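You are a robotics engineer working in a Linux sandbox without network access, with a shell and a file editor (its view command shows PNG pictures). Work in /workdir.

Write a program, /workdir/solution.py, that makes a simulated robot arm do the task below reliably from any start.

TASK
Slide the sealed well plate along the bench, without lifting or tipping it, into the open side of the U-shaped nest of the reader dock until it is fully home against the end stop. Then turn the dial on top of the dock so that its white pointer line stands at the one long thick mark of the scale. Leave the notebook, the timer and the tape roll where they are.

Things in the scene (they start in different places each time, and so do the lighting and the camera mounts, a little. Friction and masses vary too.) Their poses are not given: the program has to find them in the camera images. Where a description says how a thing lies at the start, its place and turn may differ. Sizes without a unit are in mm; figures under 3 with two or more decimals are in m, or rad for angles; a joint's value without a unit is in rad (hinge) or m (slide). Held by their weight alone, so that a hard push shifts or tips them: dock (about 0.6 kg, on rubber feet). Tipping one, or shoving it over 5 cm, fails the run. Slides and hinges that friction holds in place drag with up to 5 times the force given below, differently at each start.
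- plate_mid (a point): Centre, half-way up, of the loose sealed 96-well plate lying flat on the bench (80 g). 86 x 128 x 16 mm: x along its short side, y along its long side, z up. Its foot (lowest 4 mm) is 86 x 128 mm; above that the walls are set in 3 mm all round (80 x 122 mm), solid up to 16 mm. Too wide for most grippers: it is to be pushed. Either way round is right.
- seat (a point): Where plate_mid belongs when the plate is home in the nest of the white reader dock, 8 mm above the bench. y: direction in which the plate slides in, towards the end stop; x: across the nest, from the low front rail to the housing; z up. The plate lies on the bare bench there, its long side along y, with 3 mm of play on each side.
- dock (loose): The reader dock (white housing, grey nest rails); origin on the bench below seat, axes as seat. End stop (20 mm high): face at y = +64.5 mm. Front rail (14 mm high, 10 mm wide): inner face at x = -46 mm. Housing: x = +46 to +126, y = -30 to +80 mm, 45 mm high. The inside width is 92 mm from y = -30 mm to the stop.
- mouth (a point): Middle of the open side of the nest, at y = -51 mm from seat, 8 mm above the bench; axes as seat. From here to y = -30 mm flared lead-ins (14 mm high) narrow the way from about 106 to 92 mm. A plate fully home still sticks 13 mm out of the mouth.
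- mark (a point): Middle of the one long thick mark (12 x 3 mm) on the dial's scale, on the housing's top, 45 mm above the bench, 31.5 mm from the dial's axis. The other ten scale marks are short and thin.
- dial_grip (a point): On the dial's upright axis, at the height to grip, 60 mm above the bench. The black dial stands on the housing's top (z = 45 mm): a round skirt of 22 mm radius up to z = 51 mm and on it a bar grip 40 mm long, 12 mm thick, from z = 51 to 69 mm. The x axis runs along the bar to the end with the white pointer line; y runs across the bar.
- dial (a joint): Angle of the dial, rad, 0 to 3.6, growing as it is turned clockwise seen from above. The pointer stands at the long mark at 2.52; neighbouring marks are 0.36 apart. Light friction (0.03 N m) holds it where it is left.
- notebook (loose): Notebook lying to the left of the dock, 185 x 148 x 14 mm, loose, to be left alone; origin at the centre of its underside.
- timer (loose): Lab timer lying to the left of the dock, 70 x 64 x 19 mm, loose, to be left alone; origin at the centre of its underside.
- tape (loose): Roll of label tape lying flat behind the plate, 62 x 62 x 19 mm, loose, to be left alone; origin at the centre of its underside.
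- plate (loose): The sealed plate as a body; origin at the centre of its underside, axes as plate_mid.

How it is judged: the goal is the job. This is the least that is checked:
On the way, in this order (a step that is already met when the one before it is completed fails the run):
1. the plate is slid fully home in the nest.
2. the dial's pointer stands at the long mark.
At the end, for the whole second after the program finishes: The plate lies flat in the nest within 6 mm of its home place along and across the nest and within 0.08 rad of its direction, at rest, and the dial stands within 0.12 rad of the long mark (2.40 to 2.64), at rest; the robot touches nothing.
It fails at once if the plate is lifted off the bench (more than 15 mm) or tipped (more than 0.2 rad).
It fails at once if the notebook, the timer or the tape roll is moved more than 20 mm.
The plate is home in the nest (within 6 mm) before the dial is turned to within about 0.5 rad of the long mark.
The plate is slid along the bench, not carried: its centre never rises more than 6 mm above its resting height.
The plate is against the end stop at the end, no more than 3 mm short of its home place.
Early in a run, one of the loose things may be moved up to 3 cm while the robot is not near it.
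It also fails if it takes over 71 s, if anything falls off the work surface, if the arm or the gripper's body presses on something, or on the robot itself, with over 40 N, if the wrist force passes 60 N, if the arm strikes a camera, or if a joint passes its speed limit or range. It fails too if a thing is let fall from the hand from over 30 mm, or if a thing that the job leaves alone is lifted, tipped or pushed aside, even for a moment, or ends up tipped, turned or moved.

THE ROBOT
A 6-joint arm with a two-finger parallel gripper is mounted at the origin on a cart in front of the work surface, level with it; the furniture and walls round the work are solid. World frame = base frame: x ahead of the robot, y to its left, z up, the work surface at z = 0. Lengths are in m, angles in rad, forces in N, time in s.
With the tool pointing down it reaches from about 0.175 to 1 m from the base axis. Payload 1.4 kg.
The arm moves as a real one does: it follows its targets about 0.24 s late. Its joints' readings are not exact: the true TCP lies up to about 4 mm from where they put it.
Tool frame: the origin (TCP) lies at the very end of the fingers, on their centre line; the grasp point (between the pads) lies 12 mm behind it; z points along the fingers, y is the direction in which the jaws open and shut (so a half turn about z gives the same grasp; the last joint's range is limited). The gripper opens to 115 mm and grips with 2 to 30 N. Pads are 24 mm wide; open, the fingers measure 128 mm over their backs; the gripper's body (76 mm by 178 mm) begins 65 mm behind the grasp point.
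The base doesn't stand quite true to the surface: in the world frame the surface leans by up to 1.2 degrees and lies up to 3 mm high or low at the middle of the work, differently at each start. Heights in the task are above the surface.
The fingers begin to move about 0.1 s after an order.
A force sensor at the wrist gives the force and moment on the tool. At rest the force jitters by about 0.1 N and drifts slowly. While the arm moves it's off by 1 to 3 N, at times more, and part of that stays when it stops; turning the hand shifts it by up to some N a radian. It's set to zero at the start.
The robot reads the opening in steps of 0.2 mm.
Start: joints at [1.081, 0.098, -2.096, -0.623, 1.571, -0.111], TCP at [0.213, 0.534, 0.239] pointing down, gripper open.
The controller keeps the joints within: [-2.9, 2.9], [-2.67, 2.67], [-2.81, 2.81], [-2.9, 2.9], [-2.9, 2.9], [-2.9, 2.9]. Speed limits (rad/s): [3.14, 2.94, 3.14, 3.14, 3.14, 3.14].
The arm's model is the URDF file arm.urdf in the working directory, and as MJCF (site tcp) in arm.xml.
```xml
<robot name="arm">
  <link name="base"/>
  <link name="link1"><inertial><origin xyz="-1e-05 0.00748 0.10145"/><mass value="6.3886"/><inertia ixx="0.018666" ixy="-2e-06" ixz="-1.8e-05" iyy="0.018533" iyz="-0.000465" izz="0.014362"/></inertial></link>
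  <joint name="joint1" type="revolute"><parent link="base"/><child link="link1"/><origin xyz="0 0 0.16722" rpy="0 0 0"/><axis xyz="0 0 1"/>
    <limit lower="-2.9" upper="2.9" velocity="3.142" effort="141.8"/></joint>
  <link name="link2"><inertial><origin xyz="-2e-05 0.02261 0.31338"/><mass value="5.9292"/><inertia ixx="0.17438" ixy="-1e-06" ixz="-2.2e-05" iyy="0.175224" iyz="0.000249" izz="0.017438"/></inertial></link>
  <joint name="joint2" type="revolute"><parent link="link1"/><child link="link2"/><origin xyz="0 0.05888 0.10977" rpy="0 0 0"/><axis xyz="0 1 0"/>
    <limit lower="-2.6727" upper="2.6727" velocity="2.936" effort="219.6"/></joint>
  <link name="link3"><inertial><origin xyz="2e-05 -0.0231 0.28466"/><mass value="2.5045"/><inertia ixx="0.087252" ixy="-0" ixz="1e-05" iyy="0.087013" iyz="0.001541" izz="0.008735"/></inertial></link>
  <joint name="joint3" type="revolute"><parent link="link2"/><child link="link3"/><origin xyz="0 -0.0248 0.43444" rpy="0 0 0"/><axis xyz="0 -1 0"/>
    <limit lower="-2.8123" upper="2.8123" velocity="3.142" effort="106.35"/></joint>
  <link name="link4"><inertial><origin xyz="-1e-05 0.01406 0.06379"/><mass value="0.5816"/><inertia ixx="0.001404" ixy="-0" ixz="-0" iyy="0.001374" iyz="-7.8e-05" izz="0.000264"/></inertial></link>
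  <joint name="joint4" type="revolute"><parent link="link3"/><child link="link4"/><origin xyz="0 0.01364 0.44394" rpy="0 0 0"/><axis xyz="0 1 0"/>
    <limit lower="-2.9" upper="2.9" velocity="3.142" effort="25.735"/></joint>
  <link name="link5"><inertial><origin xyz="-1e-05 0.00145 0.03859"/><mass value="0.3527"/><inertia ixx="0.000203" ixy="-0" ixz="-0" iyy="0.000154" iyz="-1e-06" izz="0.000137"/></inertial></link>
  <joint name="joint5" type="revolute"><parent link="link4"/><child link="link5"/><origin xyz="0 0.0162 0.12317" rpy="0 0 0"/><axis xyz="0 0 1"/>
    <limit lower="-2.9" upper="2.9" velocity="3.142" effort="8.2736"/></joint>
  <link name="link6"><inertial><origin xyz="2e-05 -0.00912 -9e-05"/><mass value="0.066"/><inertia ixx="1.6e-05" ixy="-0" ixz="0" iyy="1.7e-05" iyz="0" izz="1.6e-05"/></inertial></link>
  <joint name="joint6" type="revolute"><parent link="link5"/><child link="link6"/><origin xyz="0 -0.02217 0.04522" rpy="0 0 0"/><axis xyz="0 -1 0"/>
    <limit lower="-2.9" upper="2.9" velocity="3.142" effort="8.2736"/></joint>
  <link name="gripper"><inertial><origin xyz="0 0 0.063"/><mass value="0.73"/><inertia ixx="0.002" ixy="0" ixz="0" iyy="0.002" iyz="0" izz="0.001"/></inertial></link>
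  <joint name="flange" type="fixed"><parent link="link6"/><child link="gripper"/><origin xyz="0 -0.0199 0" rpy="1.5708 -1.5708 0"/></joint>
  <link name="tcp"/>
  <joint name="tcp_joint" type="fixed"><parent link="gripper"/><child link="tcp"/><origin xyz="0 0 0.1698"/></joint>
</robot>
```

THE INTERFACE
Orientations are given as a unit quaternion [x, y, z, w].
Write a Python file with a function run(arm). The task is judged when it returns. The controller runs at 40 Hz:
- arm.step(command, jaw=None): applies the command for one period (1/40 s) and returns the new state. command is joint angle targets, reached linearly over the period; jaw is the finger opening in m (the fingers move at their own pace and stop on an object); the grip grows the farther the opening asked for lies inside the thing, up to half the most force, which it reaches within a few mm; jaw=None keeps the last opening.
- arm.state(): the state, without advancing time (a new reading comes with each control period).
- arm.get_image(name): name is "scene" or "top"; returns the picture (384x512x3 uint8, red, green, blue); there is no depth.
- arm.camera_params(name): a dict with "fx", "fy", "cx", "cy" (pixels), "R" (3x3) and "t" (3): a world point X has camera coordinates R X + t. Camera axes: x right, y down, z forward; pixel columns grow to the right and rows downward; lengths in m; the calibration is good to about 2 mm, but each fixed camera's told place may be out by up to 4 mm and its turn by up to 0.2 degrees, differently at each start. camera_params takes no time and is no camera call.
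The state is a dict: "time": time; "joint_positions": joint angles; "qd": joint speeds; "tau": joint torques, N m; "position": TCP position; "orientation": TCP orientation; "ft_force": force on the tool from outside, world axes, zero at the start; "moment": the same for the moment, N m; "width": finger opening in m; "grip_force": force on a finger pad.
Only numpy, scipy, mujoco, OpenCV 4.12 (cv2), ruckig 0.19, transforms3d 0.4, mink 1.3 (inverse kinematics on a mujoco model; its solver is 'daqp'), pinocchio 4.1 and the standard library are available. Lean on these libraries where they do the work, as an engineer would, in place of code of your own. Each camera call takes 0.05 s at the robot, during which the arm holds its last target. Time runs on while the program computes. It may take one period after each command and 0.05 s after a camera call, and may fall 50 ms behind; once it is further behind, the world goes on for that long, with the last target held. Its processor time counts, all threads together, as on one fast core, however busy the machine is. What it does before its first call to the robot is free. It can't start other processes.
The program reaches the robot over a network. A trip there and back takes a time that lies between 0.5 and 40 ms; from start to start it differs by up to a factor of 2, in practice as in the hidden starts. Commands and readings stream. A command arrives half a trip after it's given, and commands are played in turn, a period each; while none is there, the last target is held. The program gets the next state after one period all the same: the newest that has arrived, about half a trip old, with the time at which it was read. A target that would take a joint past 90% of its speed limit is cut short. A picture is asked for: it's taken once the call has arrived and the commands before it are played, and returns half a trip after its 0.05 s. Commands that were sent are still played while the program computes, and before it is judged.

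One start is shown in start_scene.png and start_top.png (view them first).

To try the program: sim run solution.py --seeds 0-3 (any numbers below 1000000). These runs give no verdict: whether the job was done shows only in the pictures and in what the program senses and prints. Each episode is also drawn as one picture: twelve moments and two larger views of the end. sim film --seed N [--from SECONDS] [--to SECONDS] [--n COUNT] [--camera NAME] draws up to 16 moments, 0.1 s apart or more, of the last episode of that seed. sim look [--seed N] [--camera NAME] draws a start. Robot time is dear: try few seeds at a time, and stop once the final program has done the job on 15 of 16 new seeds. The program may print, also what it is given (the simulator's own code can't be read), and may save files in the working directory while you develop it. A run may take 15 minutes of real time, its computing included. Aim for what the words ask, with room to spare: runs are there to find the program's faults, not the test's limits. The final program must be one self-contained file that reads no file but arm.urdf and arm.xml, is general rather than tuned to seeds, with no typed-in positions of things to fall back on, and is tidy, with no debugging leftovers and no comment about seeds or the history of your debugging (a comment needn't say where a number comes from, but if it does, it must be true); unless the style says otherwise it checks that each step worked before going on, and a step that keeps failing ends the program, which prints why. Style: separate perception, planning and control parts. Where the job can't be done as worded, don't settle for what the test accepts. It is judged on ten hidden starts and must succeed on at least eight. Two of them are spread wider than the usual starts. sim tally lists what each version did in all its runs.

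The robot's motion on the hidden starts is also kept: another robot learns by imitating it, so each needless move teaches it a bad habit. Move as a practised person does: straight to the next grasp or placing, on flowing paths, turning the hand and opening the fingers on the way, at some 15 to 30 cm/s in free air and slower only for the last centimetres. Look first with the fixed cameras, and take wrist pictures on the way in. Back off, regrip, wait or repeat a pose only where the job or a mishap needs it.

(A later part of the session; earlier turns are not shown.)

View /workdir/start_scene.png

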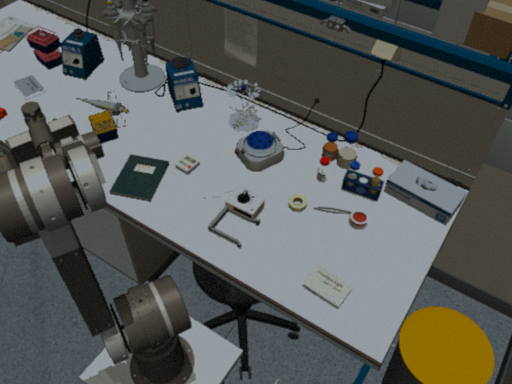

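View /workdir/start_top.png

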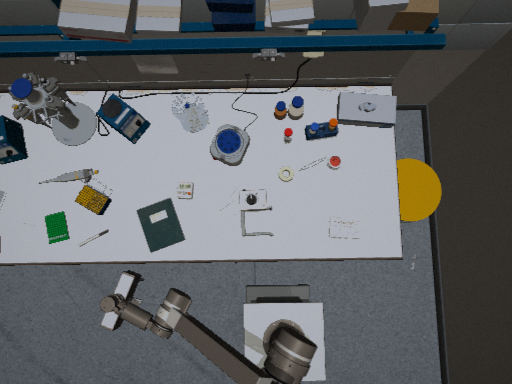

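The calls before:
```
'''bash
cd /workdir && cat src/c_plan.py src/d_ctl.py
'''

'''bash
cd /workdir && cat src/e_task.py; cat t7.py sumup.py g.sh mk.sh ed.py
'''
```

```text

# ------------------------------------------------------------------ planning

FINGER_FRICTION = 0.5           # a cautious guess for fingertip on plate
SAFE_GRIP_USE = 0.6             # share of the friction cone and of the finger span a plan may use
ENTRY_Y = MOUTH_Y - PLATE_FOOT[1] - 0.008   # from here on the plate runs straight along the nest
ENTRY_X = -0.0035               # a rubber foot of the dock juts into the lead-in on the housing's side
HOME_X = -0.0015
NEAREST_REACH = 0.34            # nearer to the base, low over the bench, the elbow runs out of range
STOP_ZONE = 0.005               # the plate may meet the end stop this far from where it is expected
SET_DOWN_GAP = 0.014            # between fingers and plate wall when the hand comes down


@dataclass
class Push:
    """Two spread fingertips drive one wall of the plate.

    face counts quarter turns: 0 pushes along the plate's +y, 1 along its -x, -1 along its +x.
    path holds poses of the plate's centre, turned so that +y is the pushing direction.
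    """
    face: int
    path: np.ndarray

    def half_size(self, size):
        return size[::-1] if self.face % 2 else size

    @property
    def jaw(self):
        return 0.080 if self.face % 2 else 0.054

    @property
    def standoff(self):
        """From the plate's centre back to the TCP."""
        return self.half_size(PLATE_WALL)[1] + PAD_HALF_WIDTH

    @property
    def end(self):
        """The plate's pose after the push."""
        return self.path[-1] - [0, 0, self.face * np.pi / 2]

    def plate_at(self, hand, start):
        """Where the plate, which lay at start, is when the pushing hand has reached a pose."""
        turned = wrap(hand[3] - self.path[0, 2], np.pi)
        centre = place(np.r_[hand[:2], self.path[0, 2] + turned], [0, self.standoff])
        return np.r_[centre, start[2] + turned]

    def depth(self, hand, dock):
        """Where along the nest, from its home, the plate's centre is for hand poses that push it in."""
        return local(dock, hand[..., :2])[..., 1] + self.standoff

    def hand(self, poses, height, gap=0.0):
        """Hand poses that go with these poses of the push's path."""
        xy = place_along(poses, [[0, -self.standoff - gap]])[:, 0]
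        return np.c_[xy, np.full(len(xy), height), poses[:, 2]]

    def grip_use(self, drift, bend):
        """How near the plate is to slipping along, or pivoting off, the fingers (1 = at the limit).

        The bench's friction is summed for a load borne at the corners and for an even load.
        """
        support = np.array([1, 0.577])[:, None, None] * CORNERS * self.half_size(PLATE_FOOT)
        x, y = support[..., :1], support[..., 1:]
        vx, vy = drift - bend * y, 1 + bend * x
        speed = np.hypot(vx, vy) + 1e-6
        fx, fy = (vx / speed).sum(1), np.maximum((vy / speed).sum(1), 0.1)
        moment = ((x * vy - y * vx) / speed).sum(1)
        line_of_push = (moment - self.half_size(PLATE_WALL)[1] * fx) / fy
        span = self.jaw / 2 + FINGER_THICKNESS
        return np.r_[line_of_push.ravel() / span, (fx / fy).ravel() / FINGER_FRICTION]


class PushPlanner:
    """Plans the fewest pushes that bring the plate squarely in front of the nest's mouth."""

    SEQUENCES = ([(0,)], [(1, 0), (-1, 0)], [(1, -1, 0), (-1, 1, 0), (2, 1, 0), (2, -1, 0)])
    SAMPLES = 13
    KNOTS = np.maximum(0, 1 - np.abs(np.linspace(0, 2, SAMPLES)[:, None] - np.arange(3)))
    RIM = np.vstack([CORNERS, [[0, 1], [0, -1]], [[x, y] for x in (-1, 1) for y in (-0.4, 0.4)]])

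    def __init__(self, grid, clutter, front_edge):
        self.grid, self.front_edge = grid, front_edge
        free = (~clutter | (grid.xy[..., 0] < front_edge + 0.02)).astype(np.uint8)
        self.room = grid.res * (cv2.distanceTransform(free, cv2.DIST_L2, 5)
                                - cv2.distanceTransform(1 - free, cv2.DIST_L2, 5))

    def plan(self, plate, dock):
        self.dock = dock
        across, along, turn = plate_in_dock(plate, dock)
        nose = across - PLATE_FOOT[1] * np.sin(turn)
        inside = along > ENTRY_Y + 0.016 and abs(across) < 0.02 and abs(turn) < 0.3
        lined_up = along > ENTRY_Y - 0.02 and abs(nose - ENTRY_X) < 0.0035 and abs(turn) < 0.1
        if inside or lined_up:
            return [Push(0, np.array([np.r_[plate[:2], dock[2] + (turn if along < MOUTH_Y else 0)]]))]

        turns = [turn] if abs(turn) < 1.2 else [turn, turn - np.sign(turn) * np.pi]
        starts = [np.r_[plate[:2], self.dock[2] + t] for t in turns]
        tried = []
        for sequences in self.SEQUENCES:
            tried += [self._solve(start, faces) for start in starts for faces in sequences
                      if self._promising(start, faces)]
            sound = [t for t in tried if t[0] < 1]
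            if sound:
                return min(sound, key=lambda t: t[1])[2]
        fault, _, pushes = min(tried, key=lambda t: t[0])
        if fault > 3:
            raise TaskError("no clear way to push the plate to the nest")
        return pushes

    def _promising(self, start, faces):
        """Skips a lone side push that leads well away from the nest's axis."""
        return len(faces) != 2 or faces[0] * local(self.dock, start[:2])[0] > -0.06

    def _roll_out(self, start, faces, params):
        pushes, use = [], []
        for face, p in zip(faces, params.reshape(-1, 7)):
            length, drift, bend = 0.1 * p[0], 0.2 * self.KNOTS @ p[1:4], 5 * self.KNOTS @ p[4:]
            step = length / (self.SAMPLES - 1)
            yaw = start[2] + face * np.pi / 2 + np.r_[0, np.cumsum(bend[1:] + bend[:-1]) * step / 2]
            heading = (drift + 1j) * np.exp(1j * yaw)
            way = np.r_[0, np.cumsum(heading[1:] + heading[:-1]) * step / 2]
            pushes.append(Push(face, np.c_[start[0] + way.real, start[1] + way.imag, yaw]))
            use.append(pushes[-1].grip_use(drift[::3], bend[::3]))
            start = pushes[-1].end
        return pushes, np.concatenate(use)

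    def _crowding(self, push, dock_margin):
        """How far plate and fingers come inside their margins to dock, clutter, bench edge and base."""
        reach = push.jaw / 2 + FINGER_THICKNESS
        back = push.standoff + PAD_HALF_WIDTH
        rim = self.RIM[:, ::-1] if push.face % 2 else self.RIM
        moving = np.vstack([rim * push.half_size(PLATE_FOOT), [[-reach, -back], [reach, -back]]])
        landing = [[side * reach, -back - SET_DOWN_GAP + y] for side in (-1, 1) for y in (0, 0.024)]
        points = np.vstack([place_along(push.path[1:], moving).reshape(-1, 2),
                            place(push.path[0], landing)])
        dock_margin = np.r_[np.full(len(points) - 4, dock_margin), np.full(4, 0.010)]
        crowding = np.maximum(dock_margin - self._from_dock(points), 0.015 - self.grid.read(self.room, points))
        hand = np.vstack([push.hand(push.path[:1], 0, SET_DOWN_GAP), push.hand(push.path[1:], 0)])
        return np.maximum(0, np.r_[crowding, self.front_edge + 0.025 - push.path[1:, 0],
                                   NEAREST_REACH - np.hypot(hand[:, 0], hand[:, 1])])

    def _from_dock(self, points):
        inside = local(self.dock, points)
        return np.maximum(DOCK_OUTLINE[0] - inside, inside - DOCK_OUTLINE[2]).max(1)

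    def _solve(self, start, faces):
        dock_margin = min(0.006, self._from_dock(place(start, self.RIM * PLATE_FOOT)).min())

        def terms(params):
            pushes, use = self._roll_out(start, faces, params)
            end = pushes[-1].end
            across, along = local(self.dock, end[:2])
            miss = [(across - ENTRY_X) / 0.0005, min(along - ENTRY_Y, 0) / 0.001, (end[2] - self.dock[2]) / 0.005]
            overuse = np.maximum(np.abs(use) - SAFE_GRIP_USE, 0) / 0.08
            crowding = np.concatenate([self._crowding(push, dock_margin) for push in pushes]) / 0.004
            overhang = np.maximum(self.front_edge + 0.06 - np.concatenate([p.path[:, 0] for p in pushes]), 0)
            effort = np.r_[0.15 * use, 0.1 * params[::7], 10 * overhang, (along - ENTRY_Y) / 0.01]
            return pushes, np.r_[miss, overuse, crowding], effort

        offset = local(self.dock, start[:2])
        guess = np.zeros((len(faces), 7))
        guess[:, 0] = 10 * max(abs(offset[0]), 0.04)
        guess[-1, 0] = 10 * max(ENTRY_Y - offset[1], 0.02)
        low = np.tile([0.02] + [-np.inf] * 6, len(faces))
        result = least_squares(lambda p: np.concatenate(terms(p)[1:]), guess.ravel(),
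                               bounds=(low, np.inf), ftol=0.01, max_nfev=25)
        pushes, faults, _ = terms(result.x)
        return np.abs(faults).max(), result.cost, pushes


def insertion(dock, start):
    """Poses of the plate from the end of a planned push to just short of the end stop."""
    across, along, turn = plate_in_dock(start, dock)
    y = np.linspace(along, max(along, -STOP_ZONE), 20)
    centred = np.clip((y - max(along, ENTRY_Y + 0.02)) / 0.04, 0, 1)
    return np.c_[place(dock, np.c_[across + (HOME_X - across) * centred, y]), start[2] - turn * centred]


def steered(poses, dock, slip, entry):
    """Hand poses eased sideways, so that a plate lying off-centre by slip still enters the nest true."""
    run = local(dock, poses[:, :2])[:, 1]
    share = np.clip((run - run[0]) / max(entry - run[0], 0.03), 0, 1)
    return poses - np.outer(share * slip, np.r_[rot(dock[2])[:, 0], 0, 0])


def transit(start, goal, dock):
    """Hand waypoints that rise clear of things, cross over and come straight down on the goal."""
    line = np.linspace(start[:2], goal[:2], 41)
    radius = np.linalg.norm(line, axis=1)
    arc = np.linspace(radius[0], radius[-1], 41)
    too_near = min(NEAREST_REACH + 0.05, radius[0], radius[-1]) - radius
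    bow = max(0.0, (too_near / np.maximum(arc - radius, 1e-6)).max())
    line *= (1 + bow * (arc / radius - 1))[:, None]

    beside = local(dock, line)
    from_housing = np.maximum(HOUSING[0] - beside, beside - HOUSING[2]).max(1).min()
    height = max(0.100 if from_housing < 0.06 else 0.060, goal[2])
    crossing = np.linspace(start if start[2] > height - 0.01 else at_height(start, height), at_height(goal, height), 41)
    crossing[:, :2] = line
    legs = max(int(np.linalg.norm(goal[:2] - start[:2]) / 0.1), 1) if bow > 0.01 else 1
    return [start, *crossing[np.linspace(0, 40, legs + 1).astype(int)], goal]


def at_height(pose, height):
    return np.r_[pose[:2], height, pose[3]]


def half_turns(poses, present_yaw):
    """Offset for hand poses: the half turns that suit the wrist's range and need the least turning."""
    options = []
    for turn in np.arange(-3, 4) * np.pi:
        wrist = np.arctan2(poses[:, 1], poses[:, 0]) - poses[:, 3] - turn - np.pi / 2
        options.append((max(np.abs(wrist).max(), 2.7), abs(poses[0, 3] + turn - present_yaw), turn))
    return np.array([0, 0, 0, min(options)[2]])


def viewpoint(dock, present):
    """A hand pose to the left of the dock, from which neither camera's view of it is blocked."""
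    angle = np.arctan2(dock[1], dock[0]) + 0.5
    swing = angle - np.arctan2(present[1], present[0])
    return np.r_[rot(angle) @ [np.linalg.norm(dock[:2]), 0], 0.18, present[3] + swing]


# ------------------------------------------------------------------ control

def rounded(waypoints, radius):
    """A dense path through hand poses, each corner cut by a parabola."""
    waypoints = np.asarray(waypoints, float)
    waypoints = waypoints[np.r_[True, np.abs(np.diff(waypoints, axis=0)).max(1) > 1e-6]]
    u = np.linspace(0, 1, 16)[:, None]
    path = [waypoints[:1]]
    for before, corner, after in zip(waypoints, waypoints[1:], waypoints[2:]):
        a, b = (corner + (end - corner) * min(radius / (np.linalg.norm((end - corner)[:3]) + 1e-9), most)
                for end, most in ((before, 0.5 if len(path) > 1 else 0.9), (after, 0.5)))
        path.append((1 - u) ** 2 * a + 2 * u * (1 - u) * corner + u ** 2 * b)
    return np.vstack(path + [waypoints[-1:]])


def timed(path, speed, start_speed=0.0, end_speed=0.0, acceleration=0.6):
    """One hand pose per control period along a path; speed is a number or a function of the poses."""
    length = np.r_[0, np.cumsum(np.linalg.norm(np.diff(path, axis=0) * [1, 1, 1, 0.14], axis=1) + 1e-9)]

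    def at(distance):
        return np.stack([np.interp(distance, length, column) for column in path.T], 1)

    s = np.linspace(0, length[-1], max(int(length[-1] / 0.001), 8))
    limit = np.square(speed(at(s)) if callable(speed) else np.full(len(s), speed))
    limit[0], limit[-1] = min(limit[0], start_speed ** 2), min(limit[-1], end_speed ** 2)
    gain = 2 * acceleration * s
    v = np.sqrt(np.maximum(np.minimum(np.minimum.accumulate(limit - gain) + gain,
                                      np.minimum.accumulate((limit + gain)[::-1])[::-1] - gain), 0))
    clock = np.r_[0, np.cumsum(2 * np.diff(s) / (v[1:] + v[:-1]))]
    ticks = np.linspace(0, clock[-1], max(int(round(clock[-1] / DT)), 1) + 1)[1:]
    return at(np.interp(ticks, clock, s))


class Hand:
    """Drives the gripper, pointing down, by hand poses in the bench's frame."""

    SENSOR_HEIGHT = 0.165       # of the force sensor above what the fingertips touch
    COMPLIANCE = 0.00038        # m/N: pressing down, the hand gives this much upwards, and nearly as much outwards
    PICTURE_AGE = 0.05          # of a picture, compared with the state that follows it

    def __init__(self, arm, model, bench):
        self.arm, self.bench = arm, bench
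        self.model, self.data = model, mujoco.MjData(model)
        self.tcp = self.data.site("tcp")
        self.state = arm.state()
        self.joints = np.array(self.state["joint_positions"])
        self.offset = np.zeros(3)           # true position less the one the joints give
        self.target, self.speed, self.jaw = self.pose, 0.0, None
        self.loads = [self._load()]
        self.tare()

    def _to_bench(self, point):
        return (point - self.bench.t) @ self.bench.R + self.offset

    def _load(self):
        """Force on the fingertips; its sideways part comes from the moment, which is far less noisy."""
        mx, my, _ = self.state["moment"]
        return np.array([-my / self.SENSOR_HEIGHT, mx / self.SENSOR_HEIGHT, self.state["ft_force"][2]])

    def tare(self):
        self.zero = np.median(self.loads[-6:], 0)

    def force(self, periods=3):
        return np.median(self.loads[-periods:], 0) - self.zero

    @property
    def pose(self):
        jaw_axis = Rotation.from_quat(self.state["orientation"]).as_matrix()[:, 1] @ self.bench.R
        return np.r_[self._to_bench(self.state["position"]), np.arctan2(jaw_axis[1], jaw_axis[0])]

    def correct(self, seen_offset):
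        """Takes in how far from its supposed place the hand was seen, without moving it."""
        self.offset[:2] += seen_offset
        self.target[:2] += seen_offset

    def in_picture(self):
        """The hand's pose, and the arm's bulk as capsules (end, end, radius), in the picture just taken."""
        self.state = self.arm.state()
        self.data.qpos[:] = self.state["joint_positions"] - self.PICTURE_AGE * np.asarray(self.state["qd"])
        mujoco.mj_kinematics(self.model, self.data)
        shoulder, elbow, wrist, _, cap = self._to_bench(self.data.xpos[2:7])
        tip, left = self._to_bench(self.tcp.xpos), self.data.xaxis[1]
        side, jaw, up = self.tcp.xmat.reshape(3, 3).T * [[-1], [1], [-1]] @ self.bench.R
        capsules = [(shoulder, elbow, 0.075), (elbow + 0.07 * left, elbow - 0.07 * left, 0.085),
                (elbow - 0.04 * left, wrist - 0.045 * left, 0.055), (wrist, wrist - 0.09 * left, 0.042),
                (wrist, cap, 0.036), (tip + 0.1 * up, tip + 0.23 * up, 0.03),
                (tip + 0.1 * up, tip + 0.1 * up + 0.04 * side, 0.022)] + [
            (tip + height * up - reach * jaw, tip + height * up + reach * jaw, radius)
            for height, reach, radius in ((0.14, 0.078, 0.028), (0.095, 0.078, 0.028), (0.03, 0.03, 0.014))]
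        return np.r_[tip, np.arctan2(jaw[1], jaw[0])], capsules

    def _solve(self, pose):
        """Joint angles for a hand pose, by Newton steps from the last ones."""
        c, s = np.cos(pose[3]), np.sin(pose[3])
        position = self.bench.R @ (pose[:3] - self.offset) + self.bench.t
        axes = self.bench.R @ np.array([[-s, c, 0], [c, s, 0], [0, 0, -1]])
        joints, jacobian = self.joints.copy(), np.zeros((6, 6))
        for _ in range(2):
            self.data.qpos[:] = joints
            mujoco.mj_kinematics(self.model, self.data)
            mujoco.mj_comPos(self.model, self.data)
            mujoco.mj_jacSite(self.model, self.data, jacobian[:3], jacobian[3:], self.tcp.id)
            turn = Rotation.from_matrix(axes @ self.tcp.xmat.reshape(3, 3).T).as_rotvec()
            joints += np.linalg.solve(jacobian, np.r_[position - self.tcp.xpos, turn])
        limit = self.model.jnt_range[:, 1] - 0.02
        if np.any(np.abs(joints) > limit + 0.05):
            raise TaskError("the path leaves the arm's range")
        return np.clip(joints, -limit, limit)

    def step(self, pose):
        self.speed = np.linalg.norm(pose[:3] - self.target[:3]) / DT
        self.target = np.array(pose)
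        self.joints = self._solve(self.target)
        self.state = self.arm.step(self.joints, self.jaw)
        self.loads.append(self._load())

    def follow(self, poses, until=None):
        """Streams poses until a condition holds; returns those left over, or None if it never did."""
        for i, pose in enumerate(poses):
            self.step(pose)
            if until and until():
                return poses[i + 1:]
        return None

    def hold(self, seconds, until=None):
        return self.follow([self.target] * round(seconds / DT), until)

    def skim(self):
        """Raises all further poses a little while the fingertips bear on the bench or the plate's foot."""
        bearing_down = self.force()[2] > 1.5 and self.state["grip_force"] > 0.8 and self.offset[2] > -0.005
        if bearing_down:
            self.offset[2] -= 0.00015
        return bearing_down

    def follow_pressing(self, poses, press):
        """Follows poses while bearing down on what is held, and yielding sideways so as not to drag it."""
        outwards = poses[0, :2] / np.linalg.norm(poses[0, :2])
        sag = press * self.COMPLIANCE * np.r_[-0.85 * outwards, -1, 0]
        path = np.vstack([[poses[0]] * 6, poses, [poses[-1]] * 16])
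        shares = np.interp(range(len(path)), [0, 9, len(path) - 17, len(path) - 10], [0, 1, 1, 0])
        shift = np.zeros(4)
        for pose, share in zip(path, shares):
            shift[:2] += np.clip(0.0003 * self.force()[:2], -0.002, 0.002) * DT
            self.step(pose + shift + share * sag)
```

```text

# ------------------------------------------------------------------ the task

TRAVEL_SPEED, PUSH_SPEED, ENTRY_SPEED, CREEP_SPEED = 0.28, 0.11, 0.05, 0.010
PUSH_HEIGHT, LOOK_HEIGHT, GRIP_HEIGHT = 0.0085, 0.024, 0.058
BAR_THICKNESS, DIAL_JAW = 0.012, 0.034
BLOCKED_FORCE = 1.25            # N; more than the plate's friction, less than it takes to slide the dock
DIAL_PRESS = 9.0                # N; holds the light dock still against the dial's friction
TIME_TO_GIVE_UP = 58


def settling(height):
    """Speed law for travel that slows as it comes down to a height."""
    def speed(poses):
        coming_down = np.arange(len(poses)) >= poses[:, 2].argmax()
        slow = 0.04 + 3 * np.maximum(poses[:, 2] - height, 0)
        return np.where(coming_down, np.minimum(slow, TRAVEL_SPEED), TRAVEL_SPEED)
    return speed


class Task:
    def __init__(self, arm):
        model = mujoco.MjModel.from_xml_path("arm.xml")
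        self.world = world = Perception(arm)
        self.planner = PushPlanner(world.grid, world.clutter, world.front_edge)
        self.hand = Hand(arm, model, world.bench)
        self.touching = None        # the push whose wall the fingers are on
        self.slip = 0.0             # how far the plate lies to the right of the middle of the fingers
        self.mishaps = 0

    def run(self):
        self.seat_plate()
        seated_at = self.world.dock
        self.set_dial()
        if not self.plate_stayed_home(seated_at):
            print("the plate is no longer against the stop: pushing it home again")
            self.seat_plate()
            self.travel(at_height(self.backed_off(self.hand.target, 0.02), 0.1), TRAVEL_SPEED)
        print("done: the plate is home and the pointer stands at the long mark")

    def check_time(self):
        if self.hand.state["time"] > TIME_TO_GIVE_UP:
            raise TaskError("no time is left for another try")

    # -------------------------------------------------------------- looking

    def look(self, camera):
        image = camera.take()
        pose, capsules = self.hand.in_picture()
        return camera.view(image, capsules), pose

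    def look_at_hand(self):
        """A top picture, from which the hand's own position is corrected as well."""
        view, pose = self.look(self.world.top)
        offset = find_hand(view, pose)
        if offset is not None:
            self.hand.correct(offset)
        return view

    def measure_slip(self, view, expected):
        seen = self.world.find_plate(view, expected)
        if seen is not None:
            self.slip = local(self.world.dock, seen[:2])[0] - local(self.world.dock, expected[:2])[0]
        return seen

    def inspect(self):
        """Clears the cameras' view, then finds dock, dial and plate anew."""
        world = self.world
        self.travel(viewpoint(world.dock, self.hand.target), TRAVEL_SPEED)
        if not world.review(self.look(world.top)[0], self.look(world.scene)[0]):
            print("the plate cannot be made out: going by where it was pushed")

    def dial_is_set(self, bar_yaw):
        """The jaws that held the bar tell its direction finely; the picture guards against gross slips."""
        world = self.world
        return (bar_yaw is not None and abs(wrap(bar_yaw - world.dock[2] - MARK_BEARING, np.pi)) < 0.07
                and abs(world.bearing - MARK_BEARING) < 0.4)

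    def plate_stayed_home(self, seated_at):
        world = self.world
        dock_drift = local(seated_at, place(world.dock, [0, STOP_Y]))[1] - STOP_Y
        across, along, turn = plate_in_dock(world.plate, world.dock)
        return dock_drift < 0.002 and along > -0.007 and abs(across) < 0.008 and abs(turn) < 0.12

    # -------------------------------------------------------------- moving

    def backed_off(self, pose, distance):
        away = pose[:2] - self.world.plate[:2]
        return pose + np.r_[distance * away / np.linalg.norm(away), 0, 0]

    def travel(self, goal, speed, jaw=None, until=None):
        """Leaves the plate, if the fingers were on it, and goes to a hand pose, setting the jaws on the way."""
        hand = self.hand
        start = self.backed_off(hand.target, 0.008) if self.touching else hand.target
        path = rounded([hand.target, *transit(start, goal, self.world.dock)], 0.06)
        poses = timed(path, speed, 0 if self.touching else hand.speed, 0.03)
        self.touching = None

        def on_the_way():
            if jaw is not None and hand.pose[2] > LOOK_HEIGHT:
                hand.jaw = jaw
            return until is not None and until()

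        return hand.follow(poses, on_the_way)

    # -------------------------------------------------------------- the plate

    def seat_plate(self):
        world = self.world
        pushes = self.planner.plan(world.plate, world.dock)
        while True:
            self.check_time()
            drive = self.push_home if len(pushes) == 1 else self.push_across
            outcome = drive(pushes[0]) if self.set_down(pushes[0]) else "moved"
            if outcome == "home":
                return
            if outcome == "done":
                pushes = pushes[1:]
                continue
            if outcome != "moved":
                self.mishaps += 1
                print(f"the push ended early ({outcome})")
                if self.mishaps == 4:
                    raise TaskError(f"the plate would not go home ({outcome})")
                self.inspect()
            pushes = self.planner.plan(world.plate, world.dock)

    def set_down(self, push):
        """Brings the fingers behind the plate's wall; False if something is seen to have moved."""
        world, hand = self.world, self.hand
        poses = push.hand(push.path, PUSH_HEIGHT)
        if self.touching and self.touching.face == push.face == 0 and np.linalg.norm(
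                poses[0, :2] - hand.target[:2]) < 0.003:
            return True
        goal = push.hand(push.path[:1], LOOK_HEIGHT, SET_DOWN_GAP)[0] + half_turns(poses, hand.target[3])
        if np.linalg.norm((goal - hand.target) * [1, 1, 1, 0.05]) < 0.007:
            return True

        def near_plate():
            return np.linalg.norm(hand.pose[:2] - world.plate[:2]) < 0.22

        from_afar = not near_plate()
        rest = self.travel(goal, settling(LOOK_HEIGHT), push.jaw, near_plate if from_afar else None)
        if from_afar and world.update_plate(self.look(world.scene)[0], 0.003):
            return False
        if rest is not None:
            hand.follow(rest)

        view = self.look_at_hand()
        self.slip = 0.0
        seen = self.measure_slip(view, world.plate)
        moved = (seen is None or apart(seen, world.plate) > 0.008) and world.update_plate(view, 0.008)
        if moved:
            self.slip = 0.0
        return not (world.update_dock(view, 0.002) or moved)

    def push_poses(self, push, path, last):
        """Timed hand poses from where the hand is, onto the plate's wall and along a path."""
        hand, dock = self.hand, self.world.dock
        poses = push.hand(path, PUSH_HEIGHT)
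        poses[:, 3] += np.pi * round((hand.target[3] - poses[0, 3]) / np.pi)
        lead_in = hand.target
        if not self.touching:
            landing = np.r_[push.hand(path[:1], PUSH_HEIGHT, SET_DOWN_GAP)[0, :3], poses[0, 3]]
            lead_in = rounded([hand.target, landing, poses[0]], 0.008)

        def speed(p):
            limit = np.full(len(p), PUSH_SPEED)
            if not self.touching:
                limit[:np.linalg.norm(p - poses[0], axis=1).argmin() + 6] = 0.045
            if last:
                depth = push.depth(p, dock)
                limit[np.abs(depth - ENTRY_Y - 0.016) < 0.018] = ENTRY_SPEED
                limit = np.minimum(limit, CREEP_SPEED + 3.5 * np.maximum(-STOP_ZONE - depth, 0))
            return limit

        return timed(np.vstack([lead_in, poses[1:]]), speed, min(hand.speed, 0.04),
                     CREEP_SPEED if last else 0, acceleration=0.35)

    def resistance(self, periods=3):
        """How hard the plate presses back on the fingers."""
        ahead = rot(self.hand.target[3])[:, 1]
        return abs(self.hand.force(periods)[:2] @ ahead)

    def blocked(self):
        limit = BLOCKED_FORCE + 0.4 * self.mishaps + (1.0 if self.hand.skim() else 0.0)
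        return self.resistance(5) > limit or self.hand.force()[2] > 25

    def push_across(self, push):
        """A push that only makes ready for the next one."""
        hand, start = self.hand, self.world.plate
        poses = self.push_poses(push, push.path, last=False)
        self.start_touching(push)
        if hand.follow(poses, self.blocked) is not None:
            self.ease_off(push, start)
            return "the plate is blocked"
        hand.hold(0.1)
        self.world.plate = push.plate_at(hand.target, start)
        return "done"

    def push_home(self, push):
        """The last push: to the mouth, along the nest, and gently on until the end stop is felt."""
        world, hand = self.world, self.hand
        start, dock = world.plate, world.dock
        poses = self.push_poses(push, np.vstack([push.path, insertion(dock, push.path[-1])[1:]]), last=True)
        self.start_touching(push)

        if push.depth(poses[0], dock) < ENTRY_Y - 0.12:
            poses = hand.follow(poses, lambda: self.blocked() or push.depth(hand.target, dock) > ENTRY_Y - 0.06)
            if not self.blocked():
                view, pose = self.look(world.top)
                self.measure_slip(view, push.plate_at(pose, start))
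                if world.update_dock(view, 0.003):
                    world.plate = push.plate_at(hand.target, start)
                    return "moved"
        poses = steered(poses, dock, self.slip, ENTRY_Y - push.standoff)
        stopped = self.blocked() or hand.follow(poses, self.blocked) is not None

        if not stopped:
            sliding = self.resistance(12)
            beyond = hand.target + np.r_[rot(dock[2]) @ [0, 2 * STOP_ZONE + 0.006], 0, 0]
            creep = timed(np.array([hand.target, beyond]), CREEP_SPEED, CREEP_SPEED, CREEP_SPEED)
            stopped = hand.follow(creep, lambda: self.blocked() or self.resistance(2) > sliding + 0.6) is not None
        depth = push.depth(hand.pose, dock)
        self.ease_off(push, start)
        if not stopped:
            return "no end stop was felt"
        if depth < -STOP_ZONE - 0.002:
            return "the plate is blocked"

        before = hand.offset[:2].copy()
        world.update_dock(self.look_at_hand())
        if apart(world.dock, dock) > 0.008:
            return "the dock was shoved"
        # The touch tells the hand's place along the nest more finely than the picture does.
        along = rot(dock[2])[:, 1]
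        surplus = depth + (hand.offset[:2] - before) @ along - (STOP_Y - PLATE_FOOT[1])
        hand.correct(-np.clip(0.7 * surplus, -0.003, 0.003) * along)
        return "home"

    def start_touching(self, push):
        if not self.touching:
            self.hand.tare()
        self.touching = push

    def ease_off(self, push, start):
        """Takes back the part of the push that the lagging arm has not yet made, and a little more."""
        hand = self.hand
        reached = np.r_[hand.pose[:2], hand.target[2], hand.target[3] + wrap(hand.pose[3] - hand.target[3])]
        self.world.plate = push.plate_at(reached, start)
        hand.follow(np.linspace(reached, self.backed_off(reached, 0.003), 9))

    # -------------------------------------------------------------- the dial

    def set_dial(self):
        for _ in range(3):
            self.check_time()
            bar_yaw = self.turn_dial()
            self.inspect()
            if self.dial_is_set(bar_yaw):
                return
            print("the pointer is not at the long mark")
        raise TaskError("the dial could not be set to the long mark")

    def turn_dial(self):
        """Grips the bar and turns it to the mark; returns its yaw, or None if it was not held squarely."""
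        world, hand = self.world, self.hand
        axis = place(world.dock, BAR_MIDDLE)
        poses = np.array([np.r_[axis, GRIP_HEIGHT, world.dock[2] + bearing + np.pi / 2]
                          for bearing in (world.bearing, MARK_BEARING)])
        poses += half_turns(poses, hand.target[3])
        self.travel(poses[0], settling(GRIP_HEIGHT), DIAL_JAW)
        hand.hold(0.6, lambda: np.linalg.norm((hand.pose - hand.target)[:3]) < 0.001)
        hand.tare()

        hand.jaw = BAR_THICKNESS - 0.006
        gripped = hand.hold(0.8, lambda: hand.state["grip_force"] > 4) is not None
        if gripped:
            hand.follow_pressing(timed(poses, 0.18, acceleration=0.45), DIAL_PRESS)
        square = gripped and abs(hand.state["width"] - BAR_THICKNESS) < 0.0015
        bar_yaw = hand.pose[3] - np.pi / 2
        hand.jaw = DIAL_JAW
        hand.hold(0.5, lambda: hand.state["width"] > BAR_THICKNESS + 0.004)
        return bar_yaw if square else None


def run(arm):
    try:
        Task(arm).run()
    except TaskError as error:
        print(f"stopped: {error}")
from pl import *
import pickle,time,sys
ims=[]
class A:
    def __init__(s,d): s.d=d
    def get_image(s,n): return s.d[n][0]
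    def camera_params(s,n): return s.d[n+'_p']
for s in range(int(sys.argv[1]),int(sys.argv[2])):
    d=pickle.load(open(f'data/s{s}.pkl','rb'));t=time.time();r=[]
    try:
        P=Perception(A(d));t=time.time()-t;pl=PushPlanner(P.grid,P.clutter,P.front_edge);o=pl._solve;L=[]
        def f(a,b): r=o(a,b);L.append((b,round(float(r[0]),1)));return r
        pl._solve=f;R=pl.plan(P.plate,P.dock)
        print(s,round(t,1),np.degrees(P.bench.R[2,:2]).round(1),np.round(P.front_edge,3),P.dock.round(2),round(P.bearing,2),P.sun.round(1),P.plate.round(2),[p.face for p in R],L)
    except TaskError as e: print(s,e);P=None
    for n,(u,v,w) in(('scene',(185,160,180)),('top',(190,150,180))):
        im=cv2.resize(d[n][0][v:v+w*3//4,u:u+w],None,fx=1.75,fy=1.75,interpolation=cv2.INTER_CUBIC)
        if P:
          c=getattr(P,n)
          for p,k in dock_model(c,P.dock,P.bearing,P.sun,P.plate):
            if k in('plate','rail','stop','pointer'): cv2.polylines(im,[np.round(cv2.convexHull(((c.project(p)-(u,v)+.5)*1.75-.5).astype('f'))*16).astype('i')],1,(255,0,0),1,cv2.LINE_AA,4)
        cv2.putText(im,str(s),(3,15),0,.6,(0,255,255),2);r.append(im)
    ims.append(np.hstack(r))
while len(ims)%3: ims.append(ims[0]*0)
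cv2.imwrite(sys.argv[3],np.vstack([np.hstack(ims[i:i+3]) for i in range(0,len(ims),3)])[...,::-1])
from ov4 import *
R=[]
for s in sys.argv[1:]:
    d=pickle.load(open(f'data/L{s}.pkl','rb'));a=A(d);T=Task(a);W=T.world;H=T.hand;pl0=W.plate;ps=[]
    for n,im,st in [x for x in d['I'][2:] if x[0]=='top']:
        a.st=st;a.get_image=lambda n:im;v,_=T.look(W.top);W.update_dock(v);ps.append(W.dock)
    raw=[[x for x in d['I'] if x[0]==n][-1][1] for n in('top','scene')];a.get_image=lambda n:raw[1];im=W.scene.take();c=W.scene
    m=lambda p:dock_model(c,p[:3],MARK_BEARING,W.sun,p[3:]);x=np.r_[ps[-1],ps[-1]];x=ModelFit(c,im,m,m(x)).refine(x,POSE_STEPS*2,10)
    S=[x[2] for x in d['S']];H.state=[x for x in S if x['grip_force']>10][-1]
    print(s,'T %.1f'%S[-1]['time'],'plate',(plate_in_dock(x[3:],x[:3])*1e3).round(1),'dial err %.3f'%wrap(H.pose[3]-np.pi/2-ps[-1][2]-MARK_BEARING,np.pi),'w',round(H.state['width']*1e3,1),'dock in turn',(plate_in_dock(ps[-1],ps[-2])*1e3).round(1),'dial drag',((local(ps[-2],place(ps[-1],DIAL_AXIS))-DIAL_AXIS)*1e3).round(1),'at stop',(plate_in_dock(ps[-2],ps[-3])*1e3).round(1))
    r=[]
    for c,im in zip((W.top,W.scene),raw):
        u,v=c.project(np.r_[place(ps[-1],[.035,.005]),.02]).astype(int)-(36,32);r.append(cv2.resize(im[v:v+64,u:u+72],None,fx=4,fy=4,interpolation=cv2.INTER_CUBIC))
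    R.append(np.hstack(r));cv2.putText(R[-1],s,(3,18),0,.7,(255,0,0),2)
while len(R)%3: R.append(R[0]*0)
cv2.imwrite('/tmp/z.png',np.vstack([np.hstack(R[i:i+3]) for i in range(0,len(R),3)])[...,::-1])
for s in "$@"; do ./go.sh exp.py $s | grep -v -e drawn -e '^[0-9]* run' -e file -e '^$' -e printed | sed 's/np.float64//g;s/array//g;s/peaks.*limit)://'; done
cat src/{a_head,b_per,c_plan,d_ctl,e_task}.py > solution.py; cp solution.py pl.py; cat solution.py src/{log,dev}.py > exp.py
def edit(f,*pairs):
    s=open('src/'+f).read()
    for a,b in pairs:
        if isinstance(a,tuple):
            i=s.index(a[0]);j=s.index(a[1],i) if a[1] else len(s);s=s[:i]+b+s[j:]
        else:
            assert a in s,a
            s=s.replace(a,b)
    open('src/'+f,'w').write(s)
```

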